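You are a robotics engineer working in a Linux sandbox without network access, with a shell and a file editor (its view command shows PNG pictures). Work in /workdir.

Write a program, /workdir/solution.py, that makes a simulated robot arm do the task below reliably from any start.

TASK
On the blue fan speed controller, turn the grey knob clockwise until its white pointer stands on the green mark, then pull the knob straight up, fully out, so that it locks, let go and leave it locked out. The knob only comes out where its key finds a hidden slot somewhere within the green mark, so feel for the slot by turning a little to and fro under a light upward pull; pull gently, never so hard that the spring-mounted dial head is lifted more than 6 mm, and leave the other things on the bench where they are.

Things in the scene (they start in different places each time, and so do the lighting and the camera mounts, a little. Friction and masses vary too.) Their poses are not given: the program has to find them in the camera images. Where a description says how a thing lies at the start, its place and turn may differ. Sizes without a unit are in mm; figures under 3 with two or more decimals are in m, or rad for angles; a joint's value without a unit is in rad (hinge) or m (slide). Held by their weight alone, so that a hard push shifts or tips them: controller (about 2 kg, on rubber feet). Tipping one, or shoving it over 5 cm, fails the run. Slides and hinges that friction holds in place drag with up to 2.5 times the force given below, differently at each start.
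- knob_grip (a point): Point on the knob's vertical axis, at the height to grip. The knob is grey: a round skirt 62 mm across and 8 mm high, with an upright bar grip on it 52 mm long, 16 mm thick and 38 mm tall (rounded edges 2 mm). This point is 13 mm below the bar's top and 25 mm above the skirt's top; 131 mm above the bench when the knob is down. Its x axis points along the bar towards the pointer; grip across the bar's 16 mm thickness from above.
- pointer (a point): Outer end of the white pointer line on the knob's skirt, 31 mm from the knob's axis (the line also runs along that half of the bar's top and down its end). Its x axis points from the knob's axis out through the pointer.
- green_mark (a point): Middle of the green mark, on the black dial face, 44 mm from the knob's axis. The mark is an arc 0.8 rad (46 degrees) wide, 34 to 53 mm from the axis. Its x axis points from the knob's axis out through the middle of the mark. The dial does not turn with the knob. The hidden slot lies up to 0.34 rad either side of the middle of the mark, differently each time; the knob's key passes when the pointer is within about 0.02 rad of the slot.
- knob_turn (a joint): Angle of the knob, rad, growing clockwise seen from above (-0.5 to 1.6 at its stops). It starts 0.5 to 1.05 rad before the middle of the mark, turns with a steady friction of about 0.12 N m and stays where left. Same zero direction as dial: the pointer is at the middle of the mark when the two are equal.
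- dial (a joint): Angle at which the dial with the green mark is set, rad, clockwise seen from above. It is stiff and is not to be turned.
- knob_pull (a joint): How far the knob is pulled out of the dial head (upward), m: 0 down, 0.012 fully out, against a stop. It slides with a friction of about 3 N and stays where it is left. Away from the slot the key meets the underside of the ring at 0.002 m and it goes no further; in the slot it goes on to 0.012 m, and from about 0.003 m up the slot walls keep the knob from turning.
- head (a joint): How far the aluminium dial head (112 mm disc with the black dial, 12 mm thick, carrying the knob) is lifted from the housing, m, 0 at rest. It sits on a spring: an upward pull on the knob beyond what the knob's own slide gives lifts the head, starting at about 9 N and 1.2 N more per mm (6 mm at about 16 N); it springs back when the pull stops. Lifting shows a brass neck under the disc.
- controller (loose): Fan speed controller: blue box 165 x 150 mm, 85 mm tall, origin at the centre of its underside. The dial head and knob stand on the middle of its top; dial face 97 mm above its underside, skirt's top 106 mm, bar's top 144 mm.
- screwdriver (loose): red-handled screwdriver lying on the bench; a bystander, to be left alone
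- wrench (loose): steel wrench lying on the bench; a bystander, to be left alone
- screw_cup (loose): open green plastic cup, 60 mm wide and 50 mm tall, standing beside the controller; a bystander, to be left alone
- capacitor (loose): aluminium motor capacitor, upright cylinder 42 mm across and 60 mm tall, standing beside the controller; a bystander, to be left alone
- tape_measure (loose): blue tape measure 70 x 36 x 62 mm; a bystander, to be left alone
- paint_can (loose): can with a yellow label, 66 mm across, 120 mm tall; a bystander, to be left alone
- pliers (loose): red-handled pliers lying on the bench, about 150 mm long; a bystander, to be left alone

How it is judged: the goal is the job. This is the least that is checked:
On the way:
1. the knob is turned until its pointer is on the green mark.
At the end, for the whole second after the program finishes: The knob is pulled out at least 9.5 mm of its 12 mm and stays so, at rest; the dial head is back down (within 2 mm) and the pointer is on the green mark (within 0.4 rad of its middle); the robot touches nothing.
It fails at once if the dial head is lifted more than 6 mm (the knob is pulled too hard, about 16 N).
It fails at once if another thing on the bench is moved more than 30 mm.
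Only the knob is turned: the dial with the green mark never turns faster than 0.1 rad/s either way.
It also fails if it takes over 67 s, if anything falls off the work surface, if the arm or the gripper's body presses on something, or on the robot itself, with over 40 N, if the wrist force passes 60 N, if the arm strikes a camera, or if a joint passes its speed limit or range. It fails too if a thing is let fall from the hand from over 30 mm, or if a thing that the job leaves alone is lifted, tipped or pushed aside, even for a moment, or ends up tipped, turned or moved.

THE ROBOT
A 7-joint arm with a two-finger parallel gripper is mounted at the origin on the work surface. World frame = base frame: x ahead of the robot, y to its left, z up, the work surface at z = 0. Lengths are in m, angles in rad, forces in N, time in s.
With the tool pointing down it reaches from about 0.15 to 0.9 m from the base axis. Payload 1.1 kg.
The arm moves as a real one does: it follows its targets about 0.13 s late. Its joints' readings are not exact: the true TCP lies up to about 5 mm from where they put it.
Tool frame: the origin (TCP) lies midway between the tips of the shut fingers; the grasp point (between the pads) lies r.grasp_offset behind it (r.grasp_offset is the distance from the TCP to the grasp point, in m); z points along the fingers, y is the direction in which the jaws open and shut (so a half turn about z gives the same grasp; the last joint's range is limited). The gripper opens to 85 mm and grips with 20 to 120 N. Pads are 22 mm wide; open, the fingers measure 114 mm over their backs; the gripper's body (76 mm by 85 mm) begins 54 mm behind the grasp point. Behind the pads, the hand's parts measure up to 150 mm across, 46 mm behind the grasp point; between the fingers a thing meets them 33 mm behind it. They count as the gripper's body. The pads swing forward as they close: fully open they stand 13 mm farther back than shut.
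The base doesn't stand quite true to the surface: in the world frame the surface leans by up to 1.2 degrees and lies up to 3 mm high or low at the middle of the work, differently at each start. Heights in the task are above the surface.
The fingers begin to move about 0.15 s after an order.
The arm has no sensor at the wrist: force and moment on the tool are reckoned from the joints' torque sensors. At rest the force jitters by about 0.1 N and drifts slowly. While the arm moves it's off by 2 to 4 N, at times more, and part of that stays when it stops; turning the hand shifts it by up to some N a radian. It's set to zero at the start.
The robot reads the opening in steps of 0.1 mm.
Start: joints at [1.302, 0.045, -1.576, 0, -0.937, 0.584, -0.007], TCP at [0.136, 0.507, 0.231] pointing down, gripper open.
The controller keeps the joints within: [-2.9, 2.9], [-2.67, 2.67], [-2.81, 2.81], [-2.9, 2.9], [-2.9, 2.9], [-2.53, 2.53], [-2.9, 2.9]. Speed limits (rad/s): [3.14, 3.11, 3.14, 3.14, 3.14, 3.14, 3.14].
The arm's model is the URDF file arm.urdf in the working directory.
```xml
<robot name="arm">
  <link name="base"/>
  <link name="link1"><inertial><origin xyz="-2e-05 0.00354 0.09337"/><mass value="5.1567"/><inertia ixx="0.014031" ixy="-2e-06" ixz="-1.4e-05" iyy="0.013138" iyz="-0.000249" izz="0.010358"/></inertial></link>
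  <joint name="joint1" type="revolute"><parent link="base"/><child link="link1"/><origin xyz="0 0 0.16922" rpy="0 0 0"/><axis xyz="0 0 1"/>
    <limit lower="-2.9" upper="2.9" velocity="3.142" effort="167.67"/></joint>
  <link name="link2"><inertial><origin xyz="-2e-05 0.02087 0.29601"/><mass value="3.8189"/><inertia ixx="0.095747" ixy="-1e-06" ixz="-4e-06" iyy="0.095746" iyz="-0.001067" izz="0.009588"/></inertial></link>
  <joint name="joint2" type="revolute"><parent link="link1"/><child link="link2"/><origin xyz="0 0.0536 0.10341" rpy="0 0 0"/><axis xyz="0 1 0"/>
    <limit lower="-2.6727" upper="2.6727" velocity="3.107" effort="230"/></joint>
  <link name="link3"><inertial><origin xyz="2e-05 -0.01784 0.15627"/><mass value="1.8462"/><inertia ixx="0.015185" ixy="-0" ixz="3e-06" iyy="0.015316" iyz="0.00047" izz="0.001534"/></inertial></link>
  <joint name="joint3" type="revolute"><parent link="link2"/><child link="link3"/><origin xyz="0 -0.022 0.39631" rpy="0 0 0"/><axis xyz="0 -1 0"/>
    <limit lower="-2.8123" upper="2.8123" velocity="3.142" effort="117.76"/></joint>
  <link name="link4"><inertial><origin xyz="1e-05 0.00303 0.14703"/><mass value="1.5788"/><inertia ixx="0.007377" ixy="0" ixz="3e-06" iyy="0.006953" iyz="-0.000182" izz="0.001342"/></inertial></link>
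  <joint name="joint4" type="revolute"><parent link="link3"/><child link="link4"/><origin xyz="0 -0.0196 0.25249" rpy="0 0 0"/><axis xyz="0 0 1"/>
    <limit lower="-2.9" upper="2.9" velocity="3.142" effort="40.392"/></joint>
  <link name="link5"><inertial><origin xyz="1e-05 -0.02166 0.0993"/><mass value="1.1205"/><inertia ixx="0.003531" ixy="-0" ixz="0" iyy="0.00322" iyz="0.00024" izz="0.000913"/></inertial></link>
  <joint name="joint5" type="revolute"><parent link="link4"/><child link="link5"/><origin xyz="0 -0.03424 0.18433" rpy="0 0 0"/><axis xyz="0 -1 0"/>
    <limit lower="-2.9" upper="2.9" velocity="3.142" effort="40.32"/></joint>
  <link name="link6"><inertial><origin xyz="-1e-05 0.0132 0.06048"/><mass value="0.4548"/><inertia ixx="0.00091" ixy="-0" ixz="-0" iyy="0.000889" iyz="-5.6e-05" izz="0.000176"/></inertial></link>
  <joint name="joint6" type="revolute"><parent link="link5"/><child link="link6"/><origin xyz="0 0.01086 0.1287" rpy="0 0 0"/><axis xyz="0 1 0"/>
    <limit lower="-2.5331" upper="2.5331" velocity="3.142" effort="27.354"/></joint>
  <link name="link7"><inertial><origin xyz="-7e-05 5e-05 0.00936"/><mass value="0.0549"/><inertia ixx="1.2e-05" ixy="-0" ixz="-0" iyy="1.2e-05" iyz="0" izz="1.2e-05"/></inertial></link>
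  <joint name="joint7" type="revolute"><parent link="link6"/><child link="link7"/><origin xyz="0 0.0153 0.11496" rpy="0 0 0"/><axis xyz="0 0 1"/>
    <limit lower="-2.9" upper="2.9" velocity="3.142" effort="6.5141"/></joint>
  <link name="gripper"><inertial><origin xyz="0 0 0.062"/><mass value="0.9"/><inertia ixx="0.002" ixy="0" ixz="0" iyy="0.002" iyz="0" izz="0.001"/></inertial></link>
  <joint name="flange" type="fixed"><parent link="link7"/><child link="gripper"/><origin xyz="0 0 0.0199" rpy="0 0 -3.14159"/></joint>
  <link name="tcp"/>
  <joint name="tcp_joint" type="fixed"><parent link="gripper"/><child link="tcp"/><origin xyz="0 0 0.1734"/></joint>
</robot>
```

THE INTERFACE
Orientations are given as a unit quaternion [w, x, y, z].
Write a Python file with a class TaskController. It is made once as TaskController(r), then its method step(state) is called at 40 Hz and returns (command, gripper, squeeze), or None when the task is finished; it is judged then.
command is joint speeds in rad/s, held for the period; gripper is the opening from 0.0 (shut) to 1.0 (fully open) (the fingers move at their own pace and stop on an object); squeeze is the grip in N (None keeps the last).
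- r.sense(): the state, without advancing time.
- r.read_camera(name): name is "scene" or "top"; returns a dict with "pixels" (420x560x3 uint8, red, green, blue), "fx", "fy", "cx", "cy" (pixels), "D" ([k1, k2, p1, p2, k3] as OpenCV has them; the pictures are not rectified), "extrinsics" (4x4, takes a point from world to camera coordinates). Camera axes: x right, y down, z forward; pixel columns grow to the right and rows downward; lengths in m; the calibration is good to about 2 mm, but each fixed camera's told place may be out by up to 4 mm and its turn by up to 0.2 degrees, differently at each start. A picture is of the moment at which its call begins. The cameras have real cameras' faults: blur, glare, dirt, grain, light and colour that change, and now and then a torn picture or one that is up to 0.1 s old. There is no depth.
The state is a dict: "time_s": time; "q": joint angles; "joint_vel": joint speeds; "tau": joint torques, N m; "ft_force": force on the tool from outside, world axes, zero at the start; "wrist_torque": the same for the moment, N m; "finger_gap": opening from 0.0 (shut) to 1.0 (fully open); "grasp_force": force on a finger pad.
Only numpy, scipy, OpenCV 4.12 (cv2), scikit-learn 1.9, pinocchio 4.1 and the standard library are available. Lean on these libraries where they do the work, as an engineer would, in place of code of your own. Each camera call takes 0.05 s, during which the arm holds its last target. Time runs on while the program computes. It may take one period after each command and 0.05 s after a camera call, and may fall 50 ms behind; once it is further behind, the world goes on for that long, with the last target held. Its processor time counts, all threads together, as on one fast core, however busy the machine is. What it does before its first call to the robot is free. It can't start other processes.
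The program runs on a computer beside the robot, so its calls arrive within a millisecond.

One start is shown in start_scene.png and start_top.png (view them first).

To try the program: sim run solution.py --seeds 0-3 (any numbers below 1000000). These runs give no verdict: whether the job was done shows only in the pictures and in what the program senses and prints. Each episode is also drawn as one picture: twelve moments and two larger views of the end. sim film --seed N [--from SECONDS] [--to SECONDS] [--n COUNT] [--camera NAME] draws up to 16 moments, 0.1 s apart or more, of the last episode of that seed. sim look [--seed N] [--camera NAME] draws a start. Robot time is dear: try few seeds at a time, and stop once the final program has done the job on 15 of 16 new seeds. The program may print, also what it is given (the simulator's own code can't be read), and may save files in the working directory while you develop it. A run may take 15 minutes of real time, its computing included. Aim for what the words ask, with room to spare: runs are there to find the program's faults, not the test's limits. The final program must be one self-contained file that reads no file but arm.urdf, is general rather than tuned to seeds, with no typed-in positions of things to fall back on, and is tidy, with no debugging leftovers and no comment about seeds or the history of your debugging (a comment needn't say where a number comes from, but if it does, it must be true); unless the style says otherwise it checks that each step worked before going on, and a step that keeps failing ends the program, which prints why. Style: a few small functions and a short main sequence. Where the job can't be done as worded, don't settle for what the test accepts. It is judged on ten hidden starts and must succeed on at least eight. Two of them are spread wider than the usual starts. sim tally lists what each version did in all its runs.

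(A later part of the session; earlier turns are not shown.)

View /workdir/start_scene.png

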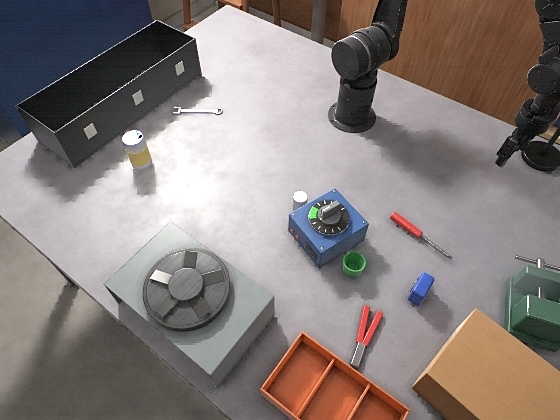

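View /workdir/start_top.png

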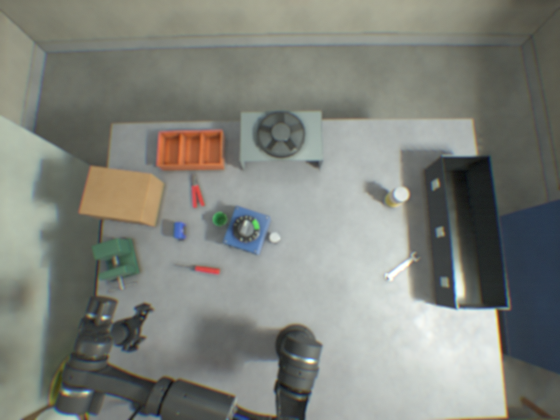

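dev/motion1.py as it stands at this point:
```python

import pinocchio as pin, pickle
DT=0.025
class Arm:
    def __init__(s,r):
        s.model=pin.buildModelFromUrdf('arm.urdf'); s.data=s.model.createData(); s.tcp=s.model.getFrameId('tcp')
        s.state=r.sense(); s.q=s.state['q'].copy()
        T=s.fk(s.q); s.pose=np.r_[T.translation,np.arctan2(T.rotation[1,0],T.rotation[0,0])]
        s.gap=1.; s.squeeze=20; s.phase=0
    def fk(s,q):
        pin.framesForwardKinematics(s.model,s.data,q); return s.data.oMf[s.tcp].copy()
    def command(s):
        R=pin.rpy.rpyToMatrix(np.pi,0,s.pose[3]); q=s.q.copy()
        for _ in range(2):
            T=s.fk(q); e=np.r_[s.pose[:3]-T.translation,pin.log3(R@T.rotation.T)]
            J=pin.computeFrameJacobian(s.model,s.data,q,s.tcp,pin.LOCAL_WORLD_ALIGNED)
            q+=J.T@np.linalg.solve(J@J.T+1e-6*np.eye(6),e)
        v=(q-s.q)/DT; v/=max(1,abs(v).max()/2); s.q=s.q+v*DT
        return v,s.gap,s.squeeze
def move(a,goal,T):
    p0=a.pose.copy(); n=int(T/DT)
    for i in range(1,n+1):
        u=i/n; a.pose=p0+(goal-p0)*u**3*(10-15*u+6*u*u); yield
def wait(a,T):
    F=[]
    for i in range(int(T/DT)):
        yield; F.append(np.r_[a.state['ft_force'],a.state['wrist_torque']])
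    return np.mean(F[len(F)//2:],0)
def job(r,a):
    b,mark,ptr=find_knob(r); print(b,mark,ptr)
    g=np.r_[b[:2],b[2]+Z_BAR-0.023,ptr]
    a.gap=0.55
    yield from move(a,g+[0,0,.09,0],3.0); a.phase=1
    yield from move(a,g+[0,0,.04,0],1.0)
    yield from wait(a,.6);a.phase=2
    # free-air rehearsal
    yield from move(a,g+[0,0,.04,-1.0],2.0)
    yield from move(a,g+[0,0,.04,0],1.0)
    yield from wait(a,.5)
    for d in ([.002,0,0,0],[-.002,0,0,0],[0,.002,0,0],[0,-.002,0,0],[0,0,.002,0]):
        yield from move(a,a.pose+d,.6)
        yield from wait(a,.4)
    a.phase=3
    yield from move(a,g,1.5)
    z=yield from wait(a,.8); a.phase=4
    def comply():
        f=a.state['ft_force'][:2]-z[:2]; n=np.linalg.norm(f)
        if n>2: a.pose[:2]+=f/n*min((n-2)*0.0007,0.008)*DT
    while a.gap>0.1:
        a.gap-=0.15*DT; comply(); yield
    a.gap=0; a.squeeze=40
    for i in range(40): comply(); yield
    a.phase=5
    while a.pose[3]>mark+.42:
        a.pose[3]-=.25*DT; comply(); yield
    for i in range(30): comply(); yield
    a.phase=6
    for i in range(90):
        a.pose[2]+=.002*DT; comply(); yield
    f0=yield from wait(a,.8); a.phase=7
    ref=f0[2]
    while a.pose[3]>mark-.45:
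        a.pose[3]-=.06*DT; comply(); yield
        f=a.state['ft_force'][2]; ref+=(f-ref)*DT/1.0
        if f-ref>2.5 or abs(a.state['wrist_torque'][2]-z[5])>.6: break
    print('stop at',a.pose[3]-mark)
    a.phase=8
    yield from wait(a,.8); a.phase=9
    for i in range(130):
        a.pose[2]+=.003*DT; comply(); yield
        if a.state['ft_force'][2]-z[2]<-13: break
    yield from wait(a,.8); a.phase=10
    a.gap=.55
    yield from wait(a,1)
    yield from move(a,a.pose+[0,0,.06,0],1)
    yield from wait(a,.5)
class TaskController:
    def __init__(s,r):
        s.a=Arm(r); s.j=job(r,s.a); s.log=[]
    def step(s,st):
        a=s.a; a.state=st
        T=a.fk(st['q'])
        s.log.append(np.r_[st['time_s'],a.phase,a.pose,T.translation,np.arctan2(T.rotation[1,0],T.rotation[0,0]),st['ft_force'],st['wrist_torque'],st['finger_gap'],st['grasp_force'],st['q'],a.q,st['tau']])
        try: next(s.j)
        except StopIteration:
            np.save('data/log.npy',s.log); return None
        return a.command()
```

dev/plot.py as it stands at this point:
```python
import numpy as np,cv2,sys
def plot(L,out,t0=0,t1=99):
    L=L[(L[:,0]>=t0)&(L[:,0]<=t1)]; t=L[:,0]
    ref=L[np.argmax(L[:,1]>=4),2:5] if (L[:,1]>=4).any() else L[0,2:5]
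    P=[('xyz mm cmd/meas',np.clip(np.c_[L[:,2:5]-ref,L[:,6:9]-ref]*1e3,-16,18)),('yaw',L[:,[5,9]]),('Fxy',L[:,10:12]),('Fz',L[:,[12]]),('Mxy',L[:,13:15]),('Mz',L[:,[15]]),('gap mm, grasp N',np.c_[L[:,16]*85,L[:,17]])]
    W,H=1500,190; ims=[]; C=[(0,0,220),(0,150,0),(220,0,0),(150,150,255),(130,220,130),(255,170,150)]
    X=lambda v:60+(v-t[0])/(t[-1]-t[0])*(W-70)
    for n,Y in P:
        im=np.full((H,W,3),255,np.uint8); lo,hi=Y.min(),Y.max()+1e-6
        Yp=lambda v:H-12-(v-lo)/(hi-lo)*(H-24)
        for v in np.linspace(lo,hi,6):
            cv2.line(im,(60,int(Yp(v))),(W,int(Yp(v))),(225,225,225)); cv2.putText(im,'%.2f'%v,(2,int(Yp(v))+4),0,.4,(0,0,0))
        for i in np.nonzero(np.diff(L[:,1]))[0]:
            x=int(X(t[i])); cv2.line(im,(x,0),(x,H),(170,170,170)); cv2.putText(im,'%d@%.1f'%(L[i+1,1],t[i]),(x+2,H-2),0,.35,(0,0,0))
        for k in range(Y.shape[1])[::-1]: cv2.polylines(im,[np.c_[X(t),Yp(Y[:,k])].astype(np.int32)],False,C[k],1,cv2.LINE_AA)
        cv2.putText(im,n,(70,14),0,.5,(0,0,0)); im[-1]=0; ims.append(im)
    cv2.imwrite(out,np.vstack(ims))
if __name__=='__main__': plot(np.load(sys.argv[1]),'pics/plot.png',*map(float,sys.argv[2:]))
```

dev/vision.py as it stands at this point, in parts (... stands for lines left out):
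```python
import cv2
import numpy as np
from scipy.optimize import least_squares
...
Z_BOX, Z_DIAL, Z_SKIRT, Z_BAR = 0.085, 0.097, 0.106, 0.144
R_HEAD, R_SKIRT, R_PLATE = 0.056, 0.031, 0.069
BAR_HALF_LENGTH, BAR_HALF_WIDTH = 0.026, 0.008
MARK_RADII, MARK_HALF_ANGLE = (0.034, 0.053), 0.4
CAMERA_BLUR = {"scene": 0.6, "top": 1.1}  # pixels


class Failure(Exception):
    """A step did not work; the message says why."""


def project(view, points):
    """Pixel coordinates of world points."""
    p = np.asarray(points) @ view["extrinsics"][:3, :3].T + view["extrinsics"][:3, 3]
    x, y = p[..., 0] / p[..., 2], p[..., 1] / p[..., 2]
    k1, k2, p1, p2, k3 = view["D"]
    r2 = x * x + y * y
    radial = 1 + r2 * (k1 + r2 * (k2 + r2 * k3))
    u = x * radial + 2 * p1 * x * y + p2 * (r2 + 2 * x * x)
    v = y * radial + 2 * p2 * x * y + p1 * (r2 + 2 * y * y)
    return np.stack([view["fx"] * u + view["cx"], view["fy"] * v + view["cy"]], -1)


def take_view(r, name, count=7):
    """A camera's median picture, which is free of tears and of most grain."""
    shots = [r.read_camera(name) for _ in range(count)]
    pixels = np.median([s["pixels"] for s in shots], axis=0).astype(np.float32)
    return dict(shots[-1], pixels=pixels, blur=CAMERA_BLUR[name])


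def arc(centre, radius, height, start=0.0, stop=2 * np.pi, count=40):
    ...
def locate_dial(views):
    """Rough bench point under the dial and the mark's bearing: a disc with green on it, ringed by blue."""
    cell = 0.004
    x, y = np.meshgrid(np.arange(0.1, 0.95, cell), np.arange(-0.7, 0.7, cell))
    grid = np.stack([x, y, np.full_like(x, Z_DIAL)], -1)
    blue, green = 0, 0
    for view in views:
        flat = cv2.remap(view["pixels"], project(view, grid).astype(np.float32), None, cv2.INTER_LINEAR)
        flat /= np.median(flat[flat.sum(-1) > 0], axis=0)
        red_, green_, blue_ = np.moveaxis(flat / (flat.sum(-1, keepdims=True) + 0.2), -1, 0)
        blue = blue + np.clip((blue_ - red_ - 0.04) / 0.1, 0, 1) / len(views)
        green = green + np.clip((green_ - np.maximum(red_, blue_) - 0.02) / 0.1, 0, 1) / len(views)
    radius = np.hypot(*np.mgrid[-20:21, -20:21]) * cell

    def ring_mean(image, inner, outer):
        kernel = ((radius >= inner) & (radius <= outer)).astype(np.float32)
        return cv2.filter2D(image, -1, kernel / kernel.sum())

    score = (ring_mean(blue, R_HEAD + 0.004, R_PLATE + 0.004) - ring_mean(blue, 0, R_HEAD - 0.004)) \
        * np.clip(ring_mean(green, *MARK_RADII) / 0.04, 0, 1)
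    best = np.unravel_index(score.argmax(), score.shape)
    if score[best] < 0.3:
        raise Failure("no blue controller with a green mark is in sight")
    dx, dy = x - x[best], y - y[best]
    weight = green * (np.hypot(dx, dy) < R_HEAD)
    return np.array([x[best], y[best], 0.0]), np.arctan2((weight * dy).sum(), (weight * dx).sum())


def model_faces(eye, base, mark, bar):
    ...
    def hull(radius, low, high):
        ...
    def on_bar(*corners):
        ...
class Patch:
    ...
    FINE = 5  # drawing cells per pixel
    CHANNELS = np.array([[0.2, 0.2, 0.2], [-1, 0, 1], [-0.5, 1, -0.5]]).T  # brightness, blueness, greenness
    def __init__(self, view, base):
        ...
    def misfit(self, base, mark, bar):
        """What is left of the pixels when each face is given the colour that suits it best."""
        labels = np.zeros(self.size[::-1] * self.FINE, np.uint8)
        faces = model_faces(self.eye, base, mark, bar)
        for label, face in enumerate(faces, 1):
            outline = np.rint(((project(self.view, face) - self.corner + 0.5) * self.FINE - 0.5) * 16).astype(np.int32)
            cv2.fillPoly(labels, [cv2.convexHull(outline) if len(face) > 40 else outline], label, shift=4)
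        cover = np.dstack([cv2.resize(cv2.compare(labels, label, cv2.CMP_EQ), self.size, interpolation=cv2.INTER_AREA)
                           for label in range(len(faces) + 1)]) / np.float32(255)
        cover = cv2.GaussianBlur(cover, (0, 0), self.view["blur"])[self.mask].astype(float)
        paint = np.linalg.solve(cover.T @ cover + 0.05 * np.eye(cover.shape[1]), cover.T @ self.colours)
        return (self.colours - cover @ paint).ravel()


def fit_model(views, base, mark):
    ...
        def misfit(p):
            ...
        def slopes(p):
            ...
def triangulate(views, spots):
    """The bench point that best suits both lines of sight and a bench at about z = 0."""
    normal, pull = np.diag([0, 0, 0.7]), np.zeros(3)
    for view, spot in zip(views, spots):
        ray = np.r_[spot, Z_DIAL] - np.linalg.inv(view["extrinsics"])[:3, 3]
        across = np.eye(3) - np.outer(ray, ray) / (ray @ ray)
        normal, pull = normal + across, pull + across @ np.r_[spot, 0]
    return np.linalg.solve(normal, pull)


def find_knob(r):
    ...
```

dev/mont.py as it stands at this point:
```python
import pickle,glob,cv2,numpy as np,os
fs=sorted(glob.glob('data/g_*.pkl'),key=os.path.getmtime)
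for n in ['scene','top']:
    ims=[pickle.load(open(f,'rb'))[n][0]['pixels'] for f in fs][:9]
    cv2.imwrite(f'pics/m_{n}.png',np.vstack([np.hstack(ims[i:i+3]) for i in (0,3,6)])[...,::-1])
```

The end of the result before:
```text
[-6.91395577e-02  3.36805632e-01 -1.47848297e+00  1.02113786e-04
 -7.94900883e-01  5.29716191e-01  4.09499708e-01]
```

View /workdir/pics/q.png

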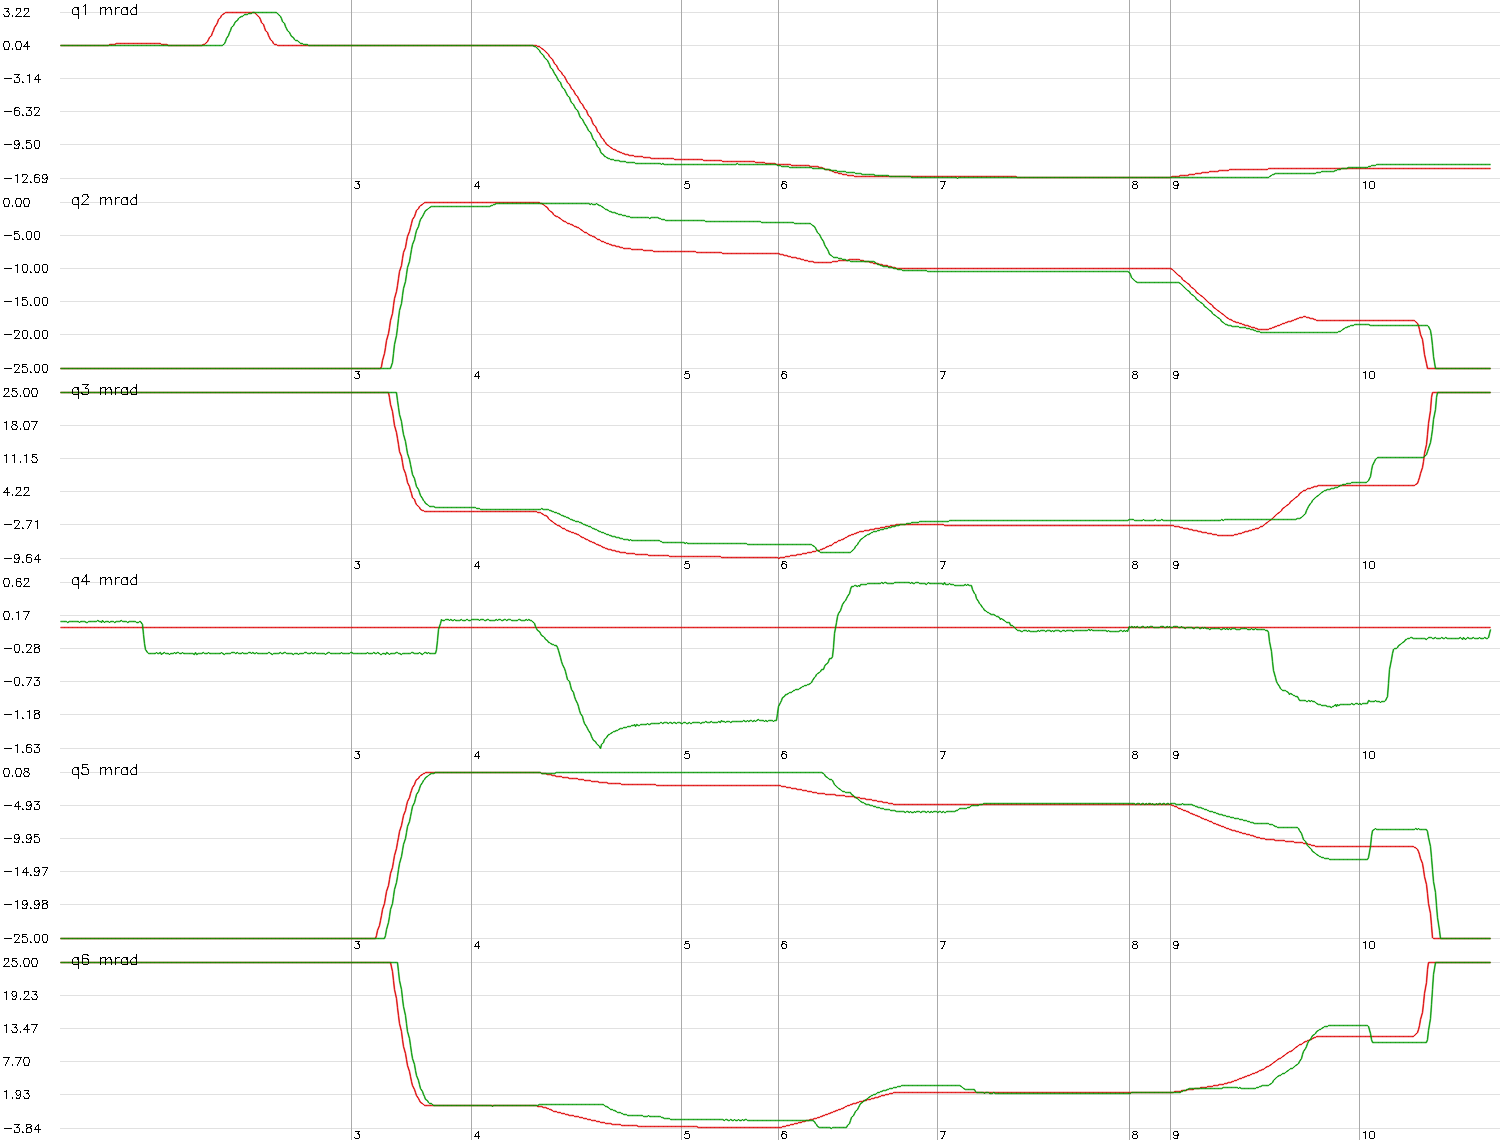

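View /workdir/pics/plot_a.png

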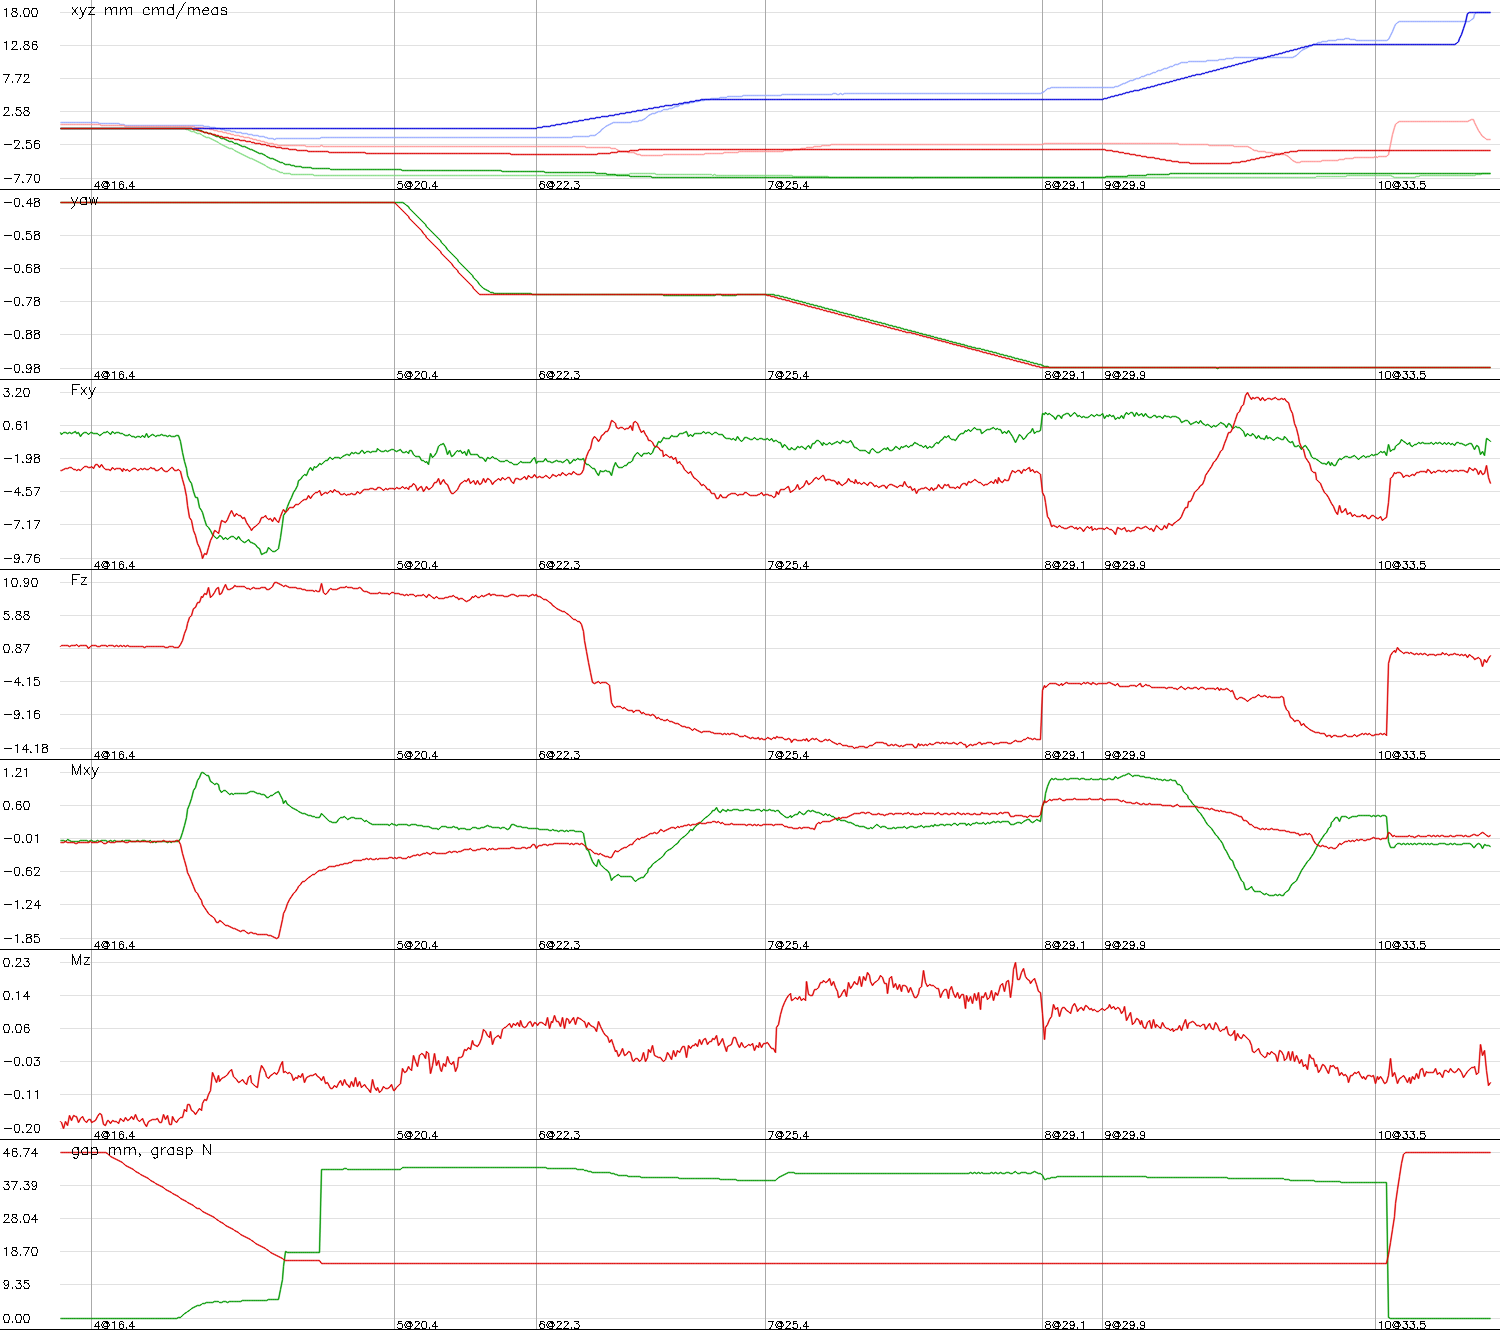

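```bash
cd /workdir; cat > dev/exp2.py <<'E'
import numpy as np
exec(open('dev/motion1.py').read().split('def job')[0]) if False else None
E
python - <<'E'
m=open('dev/motion1.py').read()
head=m[:m.index('def job')]; tail=m[m.index('class TaskController'):]
head=head.replace("v=(q-s.q)/DT; v/=max(1,abs(v).max()/2); s.q=s.q+v*DT",
"""s.q=q; s.hist=(s.hist+[q])[-6:]; s.n+=1
        e=s.hist[0]-s.state['q']; s.e+=(e-s.e)*s.al
        tgt=q+np.clip(s.k*s.e,-.01,.01)+s.dith*np.array([0,1,1,0,1,1,0])*np.sin(2*np.pi*s.n/6)
        v=(tgt-s.sent)/DT; v/=max(1,abs(v).max()/2); s.sent=s.sent+v*DT""").replace("s.gap=1.;","s.sent=s.q.copy(); s.hist=[]; s.k=0; s.e=np.zeros(7); s.al=.3; s.dith=0; s.n=0; s.gap=1.;")
job='''
def job(r,a):
    g=np.array([.58,.1,.26,0])
    yield from move(a,g,2.2)
    for i,(k,d) in enumerate([(0,0),(1,0),(2.5,0),(0,.002)]):
        a.k=0;a.dith=0
        yield from move(a,g+[0,0,.01,0],.4); yield from move(a,g,.6)
        a.k=k;a.dith=d;a.phase=4+i
        yield from wait(a,.6)
        for _ in range(80): a.pose[2]+=.003*DT; yield
        yield from wait(a,1.2)
'''
open('dev/exp2.py','w').write('import numpy as np\n'+head+job+tail)
E
sim run dev/exp2.py --seeds 2; python dev/plot.py data/log.npy 3 99
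```

View /workdir/pics/plot.png

```text
seed 2: ran (22.4 s)
  peaks (forces smoothed over 0.04 s; joint_speed as a share of its limit): {'wrist_N': 0.87, 'joint_speed': 0.34}
seed 2 drawn, picture: /workdir/pics/film_12_2.png
1 run
```

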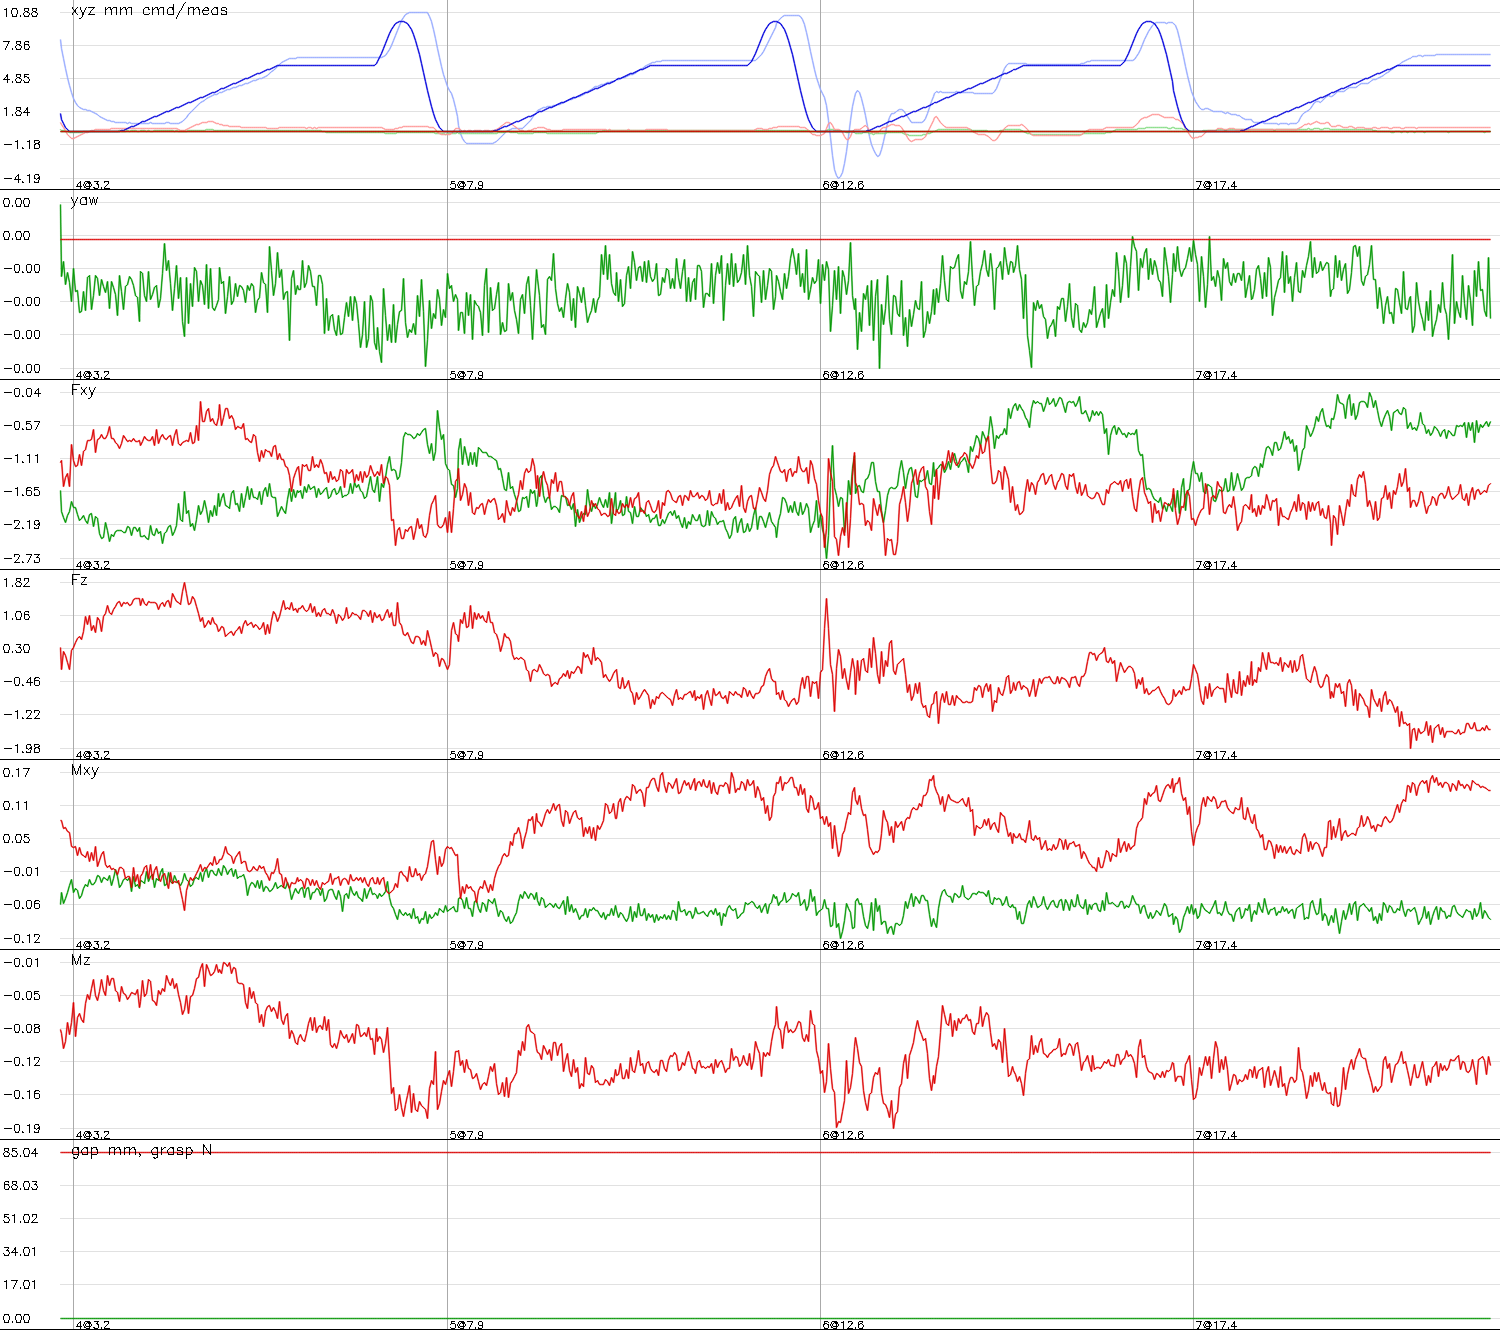

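```bash
cd /workdir; cat > solution.py <<'E'
"""Turn the fan controller's knob onto the green mark, feel for its slot and pull it out.

The cameras give the knob's place and bearings, and the fingers refine the place by touch. The
hand then lifts the dial head a little off its seat and turns slowly through the mark: the pull
drops when the key meets the slot. Steps that take time are generators that yield once a period.
"""
from collections import deque, namedtuple

import cv2
import numpy as np
import pinocchio as pin
from scipy.optimize import least_squares

cv2.setNumThreads(1)

# The controller: heights above the bench and sizes in m, angles in rad, forces in N.
Z_BOX, Z_DIAL, Z_SKIRT, Z_BAR = 0.085, 0.097, 0.106, 0.144
R_HEAD, R_SKIRT, R_SURROUND = 0.056, 0.031, 0.069
SKIRT_HEIGHT, BAR_LENGTH, BAR_WIDTH = 0.008, 0.052, 0.016
MARK_RADII, MARK_HALF_ANGLE = (0.034, 0.053), 0.4
KEY_STOP, FULL_TRAVEL = 0.002, 0.012
HEAD_PRELOAD, HEAD_STIFFNESS = 9.0, 1200.0

# The robot and its plan.
DT, DEADLINE = 0.025, 63.0  # s
CAMERA_BLUR = {"scene": 0.6, "top": 1.1}  # pixels
MAX_GAP, SQUEEZE = 0.085, 40.0
GRIP_DEPTH = 0.025  # fingertips below the bar's top
HOVER = np.array([0, 0, 0.08, 0])
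SWEEP, SWEEP_SPEED = 0.43, 0.06  # rad either side of the mark's middle, rad/s
FEEL_LIFT = 0.0016  # head lift while feeling for the slot
FREE_TRAVEL = 0.006  # a knob that comes up this far without resisting is in its slot
MAX_PULL, MAX_TWIST = 13.0, 0.75  # N, N m

Knob = namedtuple("Knob", "base mark pointer out")  # bench point, bearings (anticlockwise), pull


class Failure(Exception):
    """A step did not work; the message says why."""


# ---------------------------------------------------------------- seeing

def take_view(r, name, count=7):
    """A camera's median picture, which is free of tears and of most grain."""
    shots = [r.read_camera(name) for _ in range(count)]
    pixels = np.median([shot["pixels"] for shot in shots], axis=0).astype(np.float32)
    eye = np.linalg.inv(shots[-1]["extrinsics"])[:3, 3]
    return dict(shots[-1], pixels=pixels, eye=eye, blur=CAMERA_BLUR[name])


def project(view, points):
    """Pixel coordinates of world points."""
    matrix = np.array([[view["fx"], 0, view["cx"]], [0, view["fy"], view["cy"]], [0, 0, 1]])
    turn, shift = cv2.Rodrigues(view["extrinsics"][:3, :3])[0], view["extrinsics"][:3, 3]
    pixels = cv2.projectPoints(points.reshape(-1, 3), turn, shift, matrix, view["D"])[0]
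    return pixels.reshape(*points.shape[:-1], 2)


def locate_dial(views):
    """Rough place of the dial and bearing of its mark: a disc with green on it, ringed by blue."""
    cell = 0.004
    x, y = np.meshgrid(np.arange(0.1, 0.95, cell), np.arange(-0.7, 0.7, cell))
    plane = np.dstack([x, y, np.full_like(x, Z_DIAL)])
    blue = green = 0
    for view in views:
        flat = cv2.remap(view["pixels"], project(view, plane).astype(np.float32), None, cv2.INTER_LINEAR)
        flat /= np.median(flat[flat.sum(-1) > 0], axis=0)
        r, g, b = cv2.split(flat / (flat.sum(-1, keepdims=True) + 0.2))
        blue = blue + np.clip((b - r - 0.04) / 0.1, 0, 1) / len(views)
        green = green + np.clip((g - np.maximum(r, b) - 0.02) / 0.1, 0, 1) / len(views)
    radius = np.hypot(*np.mgrid[-20:21, -20:21]) * cell

    def ring_mean(image, inner, outer):
        kernel = ((radius >= inner) & (radius <= outer)).astype(np.float32)
        return cv2.filter2D(image, -1, kernel / kernel.sum())

    score = ring_mean(blue, R_HEAD + cell, R_SURROUND + cell) - ring_mean(blue, 0, R_HEAD - cell)
    score *= np.clip(ring_mean(green, *MARK_RADII) / 0.04, 0, 1)
    best = np.unravel_index(score.argmax(), score.shape)
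    if score[best] < 0.3:
        raise Failure("no blue controller with a green mark is in sight")
    dx, dy = x - x[best], y - y[best]
    weight = green * (np.hypot(dx, dy) < R_HEAD)
    return np.array([x[best], y[best]]), np.arctan2((weight * dy).sum(), (weight * dx).sum())


def arc(spot, radius, height, start=0.0, stop=2 * np.pi, count=32):
    angles = np.linspace(start, stop, count)
    return np.column_stack([spot + radius * np.column_stack([np.cos(angles), np.sin(angles)]), np.full(count, height)])


def model_faces(eye, spot, mark, pointer, out):
    """Outlines of the faces of the dial and the knob as seen from the eye, hindmost first."""
    axes = pin.rpy.rpyToMatrix(0, 0, pointer)
    facing = np.sign((eye - np.r_[spot, 0]) @ axes)
    towards_eye = np.arctan2(*(eye[:2] - spot)[::-1])

    def band(inner, outer, middle, half_angle):
        ends = middle - half_angle, middle + half_angle
        return np.vstack([arc(spot, *inner, *ends, 12), arc(spot, *outer, *ends, 12)[::-1]])

    def on_bar(*corners):
        return np.r_[spot, out] + np.array(corners) @ axes.T

    x, y, line = BAR_LENGTH / 2, BAR_WIDTH / 2, 0.0015
    end, side = x * facing[0], y * facing[1]
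    return [
        band((R_HEAD, Z_BOX), (R_HEAD, Z_DIAL), towards_eye, np.pi / 2),
        arc(spot, R_HEAD, Z_DIAL),
        arc(spot, R_HEAD - 0.002, Z_DIAL),
        band((MARK_RADII[0], Z_DIAL), (MARK_RADII[1], Z_DIAL), mark, MARK_HALF_ANGLE),
        band((R_SKIRT, Z_SKIRT - SKIRT_HEIGHT + out), (R_SKIRT, Z_SKIRT + out), towards_eye, np.pi / 2),
        arc(spot, R_SKIRT, Z_SKIRT + out),
        on_bar((-x, side, Z_SKIRT), (x, side, Z_SKIRT), (x, side, Z_BAR), (-x, side, Z_BAR)),
        on_bar((end, -y, Z_SKIRT), (end, y, Z_SKIRT), (end, y, Z_BAR), (end, -y, Z_BAR)),
        on_bar((-x, -y, Z_BAR), (x, -y, Z_BAR), (x, y, Z_BAR), (-x, y, Z_BAR)),
        on_bar((0, -line, Z_BAR), (x, -line, Z_BAR), (x, line, Z_BAR), (0, line, Z_BAR)),
    ]


class Patch:
    """The pixels around the dial in one view, to be compared with a drawing of the model."""
    FINE = 5  # drawing cells per pixel
    CHANNELS = np.array([[0.2, 0.2, 0.2], [-1, 0, 1], [-0.5, 1, -0.5]]).T  # brightness, blue, green

    def __init__(self, view, spot):
        outline = project(view, arc(spot, R_SURROUND, Z_BOX + 0.003))
        mask = cv2.fillPoly(np.zeros(view["pixels"].shape[:2], np.uint8), [np.rint(outline).astype(np.int32)], 1)
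        left, top, width, height = cv2.boundingRect(mask)
        self.view, self.corner, self.size = view, np.array([left, top]), (width, height)
        self.mask = mask[top:top + height, left:left + width] > 0
        colours = view["pixels"][mask > 0] @ self.CHANNELS
        self.colours = colours / np.sqrt(colours.var(0).sum())

    def misfit(self, *pose):
        """What is left of the pixels when each face is given the colour that suits it best."""
        labels = np.zeros(np.multiply(self.mask.shape, self.FINE), np.uint8)
        faces = model_faces(self.view["eye"], *pose)
        for label, face in enumerate(faces, 1):
            outline = (project(self.view, face) - self.corner + 0.5) * self.FINE - 0.5
            cv2.fillPoly(labels, [np.rint(outline * 16).astype(np.int32)], label, shift=4)
        cover = np.dstack([cv2.resize(np.float32(labels == label), self.size, interpolation=cv2.INTER_AREA)
                           for label in range(len(faces) + 1)])
        cover = cv2.GaussianBlur(cover, (0, 0), self.view["blur"])[self.mask].astype(float)
        paint = np.linalg.solve(cover.T @ cover + 0.05 * np.eye(cover.shape[1]), cover.T @ self.colours)
        return (self.colours - cover @ paint).ravel()


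def fit_model(views, pose):
    """Improve (x, y, x, y, mark, pointer, out): each view has its own x, y, as the cameras differ a little."""
    patches = [Patch(view, spot) for view, spot in zip(views, pose[:4].reshape(2, 2))]
    steps = np.array([0.001, 0.001, 0.001, 0.001, 0.03, 0.04, 0.0015])

    def misfit(p):
        return np.concatenate([patch.misfit(spot, *p[4:]) for patch, spot in zip(patches, p[:4].reshape(2, 2))])

    def slopes(p):
        return np.column_stack([(misfit(p + d) - misfit(p - d)) / (2 * d.sum()) for d in np.diag(steps)])

    trials = [np.r_[pose[:5], pose[4] + lead, out] for lead in np.arange(-0.45, 1.4, 0.15) for out in (0, FULL_TRAVEL)]
    start = min(trials, key=lambda p: np.square(misfit(p)).sum())
    fit = least_squares(misfit, start, slopes, x_scale=5 * steps, max_nfev=8, ftol=1e-3)
    return fit.x, 3 * np.mean(fit.fun ** 2)


def triangulate(views, spots):
    """The bench point that best suits both lines of sight and a bench at about z = 0."""
    normal, target = np.diag([0, 0, 0.7]), np.zeros(3)
    for view, spot in zip(views, spots):
        ray = np.r_[spot, Z_DIAL] - view["eye"]
        across = np.eye(3) - np.outer(ray, ray) / (ray @ ray)
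        normal, target = normal + across, target + across @ np.r_[spot, 0]
    return np.linalg.solve(normal, target)


def look(r):
    """Measure the knob with both cameras."""
    views = [take_view(r, name) for name in CAMERA_BLUR]
    spot, mark = locate_dial(views)
    pose, _ = fit_model(views, np.r_[spot, spot, mark, mark, 0])
    pose, unexplained = fit_model(views, pose)
    if unexplained > 0.55 or np.linalg.norm(pose[:2] - pose[2:4]) > 0.025:
        raise Failure("the pictures do not match the knob's model")
    return Knob(triangulate(views, pose[:4].reshape(2, 2)), *pose[4:])


# ---------------------------------------------------------------- moving

class Arm:
    """Drives the downward-pointing hand to `goal` (x, y, z, yaw) and the fingers to `gap` (m)."""

    def __init__(self, state):
        self.model = pin.buildModelFromUrdf("arm.urdf")
        self.data, self.tcp = self.model.createData(), self.model.getFrameId("tcp")
        self.q, self.zero = state["q"].copy(), np.zeros(4)
        self.gap, self.squeeze, self.seat = MAX_GAP, 20.0, 0.0
        frame = self.frame(self.q)
        self.goal = np.r_[frame.translation, np.arctan2(frame.rotation[1, 0], frame.rotation[0, 0])]
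        self.update(state)

    def frame(self, q):
        pin.framesForwardKinematics(self.model, self.data, q)
        return self.data.oMf[self.tcp].copy()

    def update(self, state):
        self.state, self.position = state, self.frame(state["q"]).translation
        self.load = np.r_[state["ft_force"], state["wrist_torque"][2]] - self.zero
        self.pull, self.travel = -self.load[2], self.position[2] - self.seat
        self.opening = state["finger_gap"] * MAX_GAP

    def command(self):
        frame, wanted = self.frame(self.q), pin.rpy.rpyToMatrix(np.pi, 0, self.goal[3])
        error = np.r_[self.goal[:3] - frame.translation, pin.log3(wanted @ frame.rotation.T)]
        jacobian = pin.computeFrameJacobian(self.model, self.data, self.q, self.tcp, pin.LOCAL_WORLD_ALIGNED)
        speeds = jacobian.T @ np.linalg.solve(jacobian @ jacobian.T + 1e-5 * np.eye(6), error) / DT
        speeds /= max(1.0, np.abs(speeds).max() / 2.2)
        self.q += speeds * DT
        return speeds, self.gap / MAX_GAP, self.squeeze


def periods(seconds):
    return range(round(seconds / DT))


def settle(arm, seconds):
    """Wait, and return the mean load over the second half of the wait."""
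    loads = []
    for _ in periods(seconds):
        yield
        loads.append(arm.load)
    return np.mean(loads[len(loads) // 2:], axis=0)


def tare(arm):
    arm.zero = arm.zero + (yield from settle(arm, 0.4))


def move(arm, goal, seconds, max_push=np.inf):
    """Go smoothly along a straight line; give up if something pushes the hand upward."""
    start = arm.goal.copy()
    for u in np.linspace(0, 1, len(periods(seconds))):
        arm.goal = start + (goal - start) * u ** 3 * (10 - 15 * u + 6 * u * u)
        if arm.load[2] > max_push:
            raise Failure("the fingers came down on something")
        yield


def give_way(arm):
    """Yield to any clear sideways force, so that the controller is not dragged about."""
    size = np.linalg.norm(arm.load[:2])
    if size > 3.0:
        arm.goal[:2] += arm.load[:2] / size * min(0.0005 * (size - 3.0), 0.003) * DT


def turn_towards(arm, yaw, speed):
    """Advance the turn by one period; true once it is complete."""
    arm.goal[3] += np.clip(yaw - arm.goal[3], -speed * DT, speed * DT)
    return abs(yaw - arm.goal[3]) < 1e-9


# ---------------------------------------------------------------- the job's steps

def grip_yaws(knob):
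    """Hand yaws at the pointer and at the mark, in the half turn that keeps the last joint mid-range."""
    half_turns = np.pi * np.round((np.arctan2(knob.base[1], knob.base[0]) - knob.mark - 0.4) / np.pi)
    return knob.pointer + half_turns, knob.mark + half_turns


def approach(arm, knob, yaw):
    """Bring the open fingers down over the two ends of the bar."""
    lengthwise = yaw + np.copysign(np.pi / 2, np.arctan2(knob.base[1], knob.base[0]) - yaw)
    goal = np.r_[knob.base + [0, 0, Z_BAR - GRIP_DEPTH], lengthwise]
    yield from move(arm, goal + HOVER, 3.0)
    yield from tare(arm)
    yield from move(arm, goal, 1.5, max_push=10.0)


def centre_on_bar(arm, size):
    """Close until one finger touches the bar, then reopen and share the clearance out between both."""
    jaw = np.array([-np.sin(arm.goal[3]), np.cos(arm.goal[3])])
    arm.gap = min(MAX_GAP, size + 0.03)
    yield from settle(arm, 0.3)
    yield from tare(arm)
    while arm.state["grasp_force"] < 0.5 and abs(arm.load[:2] @ jaw) < 2.5:
        if arm.opening < size - 0.004:
            raise Failure("the fingers found no bar between them")
        arm.gap = max(0.0, arm.gap - 0.014 * DT)
        yield
    offset, touched_at = max(0.0, arm.opening - size) / 2, arm.position[:2]
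    arm.gap = arm.opening - 0.001
    side = np.sign((yield from settle(arm, 0.25))[:2] @ jaw)
    arm.gap = min(MAX_GAP, size + 0.03)
    shift = (touched_at - arm.goal[:2]) @ jaw + side * offset
    yield from move(arm, arm.goal + np.r_[shift * jaw, 0, 0], 0.6)
    return offset


def grasp(arm, yaw):
    """Find the knob's axis by touch, first along the bar and then across it, and grip the bar."""
    along = yield from centre_on_bar(arm, BAR_LENGTH)
    yield from move(arm, np.r_[arm.goal[:3], yaw], 1.4)
    across = yield from centre_on_bar(arm, BAR_WIDTH)
    arm.gap = BAR_WIDTH + 0.008
    yield from settle(arm, 0.3)
    yield from tare(arm)
    for _ in periods(1.2):
        arm.gap = max(0.0, arm.gap - 0.014 * DT)
        give_way(arm)
        yield
    arm.gap, arm.squeeze = 0.0, SQUEEZE
    yield from settle(arm, 0.4)
    if abs(arm.opening - BAR_WIDTH) > 0.003 or arm.state["grasp_force"] < SQUEEZE / 2:
        raise Failure(f"no firm grip on the bar (opening {arm.opening * 1e3:.1f} mm)")
    arm.seat = arm.position[2]
    print(f"gripped; touch moved the hand {along * 1e3:.1f} mm along the bar and {across * 1e3:.1f} mm across")


def turn_to(arm, yaw):
    while not turn_towards(arm, yaw, 0.3):
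        if abs(arm.load[3]) > 2 * MAX_TWIST:
            raise Failure("the knob will not turn")
        give_way(arm)
        yield


def head_lift(arm):
    """How far the head is lifted if the key is under the ring, mostly by travel and partly by force."""
    return 0.7 * (arm.travel - KEY_STOP) + 0.3 * (arm.pull - HEAD_PRELOAD) / HEAD_STIFFNESS


def key_passes(arm, resistance):
    """Rise gently: true if the knob comes up freely, false if the pull reaches `resistance` first."""
    for _ in periods(6.0):
        if arm.pull > MAX_PULL or (arm.pull > resistance and arm.travel > KEY_STOP + 0.0005):
            return False
        if arm.travel > FREE_TRAVEL:
            return True
        arm.goal[2] += 0.0018 * DT
        give_way(arm)
        yield
    raise Failure("the hand does not rise")


def sweep(arm, yaw):
    """Turn slowly with the head just lifted. Return the pull that was held, if the key finds the slot."""
    pulls = deque(maxlen=16)
    while not turn_towards(arm, yaw, SWEEP_SPEED):
        pulls.append(arm.pull)
        held = np.median(pulls)
        if held - arm.pull > 1.5 or abs(arm.load[3]) > MAX_TWIST:
            held = max(held, HEAD_PRELOAD + 0.5)
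            if (yield from key_passes(arm, held)):
                return held
            pulls.clear()
        error = FEEL_LIFT - head_lift(arm)
        if abs(error) > 0.0006:
            arm.goal[2] += np.clip(error, -0.002, 0.001) * DT
        give_way(arm)
        yield
    return None


def find_slot(arm, mark_yaw):
    """Feel to and fro over the mark; return a pull that is known to lift the head only a little."""
    held = HEAD_PRELOAD + 0.8
    if (yield from key_passes(arm, held)):
        return held
    for end in (-SWEEP, SWEEP):
        held = yield from sweep(arm, mark_yaw + end)
        if held is not None:
            print(f"slot found {mark_yaw - arm.goal[3]:+.2f} rad from the mark's middle, pulling {held:.1f} N")
            return held
    raise Failure("no slot was felt anywhere on the mark")


def pull_out(arm, safe_pull):
    """Draw the knob up to its stop, easing any twist that binds the key in the slot."""
    for _ in periods(8.0):
        resisted = arm.pull > safe_pull
        if arm.travel > FULL_TRAVEL + (-0.0005 if resisted else 0.002):
            load = yield from settle(arm, 0.3)
            print(f"pulled up {arm.travel * 1e3:.1f} mm, to {-load[2]:.1f} N")
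            return
        if resisted:
            arm.goal[3] += np.clip(0.1 * arm.load[3], -0.03, 0.03) * DT
        else:
            arm.goal[2] += (0.003 if arm.travel < FULL_TRAVEL - 0.002 else 0.0015) * DT
        give_way(arm)
        yield
    raise Failure(f"the knob stuck after {arm.travel * 1e3:.1f} mm")


def let_go(arm):
    arm.gap, arm.squeeze = MAX_GAP, 20.0
    yield from settle(arm, 0.7)
    yield from move(arm, arm.goal + HOVER, 1.0)


def check_result(before, after):
    out, off_mark = after.out - before.out, after.mark - after.pointer
    print(f"cameras: knob about {out * 1e3:.0f} mm out, pointer {off_mark:+.2f} rad from the mark's middle, "
          f"controller moved {np.linalg.norm(after.base - before.base) * 1e3:.1f} mm, "
          f"mark turned {before.mark - after.mark:+.2f} rad")
    if out < 0.6 * FULL_TRAVEL or abs(off_mark) > SWEEP:
        raise Failure("the cameras do not show the knob locked out on the mark")


def job(r, arm):
    home = arm.goal.copy()
    knob = look(r)
    pointer_yaw, mark_yaw = grip_yaws(knob)
    try:
        yield from approach(arm, knob, pointer_yaw)
        yield from grasp(arm, pointer_yaw)
        yield from turn_to(arm, min(pointer_yaw, mark_yaw + SWEEP))
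        safe_pull = yield from find_slot(arm, mark_yaw)
        yield from pull_out(arm, safe_pull)
    except Failure:
        yield from let_go(arm)
        raise
    yield from let_go(arm)
    if arm.state["time_s"] < DEADLINE - 5:
        yield from move(arm, home, 2.5)
        yield from settle(arm, 0.3)
        check_result(knob, look(r))
    print("done")


class TaskController:
    def __init__(self, r):
        self.arm = Arm(r.sense())
        self.job = job(r, self.arm)

    def step(self, state):
        self.arm.update(state)
        try:
            next(self.job)
        except StopIteration:
            return None
        except Failure as reason:
            print(f"stopped: {reason}")
            return None
        return self.arm.command()
E
cat > dev/tail.py <<'E'


import pickle as _p, inspect as _i
_TC=TaskController
_names=['job','approach','centre_on_bar','move','grasp','turn_to','key_passes','sweep','pull_out','let_go']
class _R:
    def __init__(s,r): s.r=r; s.shots=[]
    def sense(s): return s.r.sense()
    def read_camera(s,n):
        d=s.r.read_camera(n); s.shots.append((n,d)); return d
class TaskController(_TC):
    def __init__(s,r):
        s.r=_R(r); super().__init__(s.r); s.log=[]
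    def step(s,st):
        out=super().step(st); a=s.arm; g=s.job; ph=0
        while g is not None and g.gi_frame is not None:
            n=g.gi_code.co_name
            if n in _names and n!='move': ph=_names.index(n)
            g=g.gi_yieldfrom
        T=a.frame(st['q'])
        s.log.append(np.r_[st['time_s'],ph,a.goal,T.translation,np.arctan2(T.rotation[1,0],T.rotation[0,0]),a.load[:3],st['wrist_torque'][:2],a.load[3],st['finger_gap'],st['grasp_force'],st['q'],a.travel,a.seat])
        if out is None:
            k=int(abs(s.r.shots[0][1]['extrinsics'][0,3])*1e6); print('key',k)
            np.save(f'data/log_{k}.npy',s.log); _p.dump(s.r.shots,open(f'data/s_{k}.pkl','wb'))
        return out
E
cat > dev/tv3.py <<'E'
import sys,pickle,glob,os,time
sys.path.insert(0,'.')
from solution import *
fs=sorted(glob.glob('data/g_*.pkl'),key=os.path.getmtime)
class R:
    def __init__(s,d): s.d={k:iter(v) for k,v in d.items()}
    def read_camera(s,n): return next(s.d[n])
for f in fs:
    r=R(pickle.load(open(f,'rb'))); t=time.process_time()
    b,m,p,o=look(r); print(b.round(4),'%.3f %.3f lead %.3f out %.1f t %.2f'%(m,p,p-m,o*1e3,time.process_time()-t))
d=pickle.load(open('data/g_258337.pkl','rb'))
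Ps=[np.array([[c['fx'],0,c['cx']],[0,c['fy'],c['cy']],[0,0,1]])@c['extrinsics'][:3] for c in (d['scene'][0],d['top'][0])]
for a,b in [((184,297),(274,136)),((273,312),(234,164))]:
    X=cv2.triangulatePoints(*Ps,np.array(a,float),np.array(b,float)).ravel(); print('fan',X[:3]/X[3])
E
OMP_NUM_THREADS=1 python dev/tv3.py
```

```text
[ 0.6366  0.1799 -0.0022] -0.296 0.443 lead 0.739 out -1.6 t 0.61
[ 0.5831 -0.1199  0.0032] -1.309 -0.544 lead 0.765 out 3.2 t 0.51
[ 0.5794 -0.052  -0.0011] -0.629 0.071 lead 0.700 out 3.3 t 0.50
[ 5.914e-01 -2.980e-02 -5.000e-04] -1.186 -0.355 lead 0.831 out 0.8 t 0.40
[ 6.191e-01 -3.850e-02 -4.000e-04] -1.189 -0.432 lead 0.757 out 4.0 t 0.44
[5.757e-01 1.750e-01 5.000e-04] -0.875 -0.217 lead 0.658 out 3.8 t 0.47
[ 0.5863  0.2825 -0.0019] -0.642 0.315 lead 0.958 out 1.0 t 0.52
[0.5646 0.2169 0.0011] -0.982 -0.399 lead 0.584 out 3.8 t 0.55
[ 0.5118  0.037  -0.0015] -1.040 -0.174 lead 0.866 out 0.9 t 0.43
[ 6.209e-01 -4.390e-02 -6.000e-04] -0.656 0.219 lead 0.875 out 4.2 t 0.44
fan [0.86421365 0.04609902 0.10855204]
fan [0.75396912 0.22621555 0.06814084]
```

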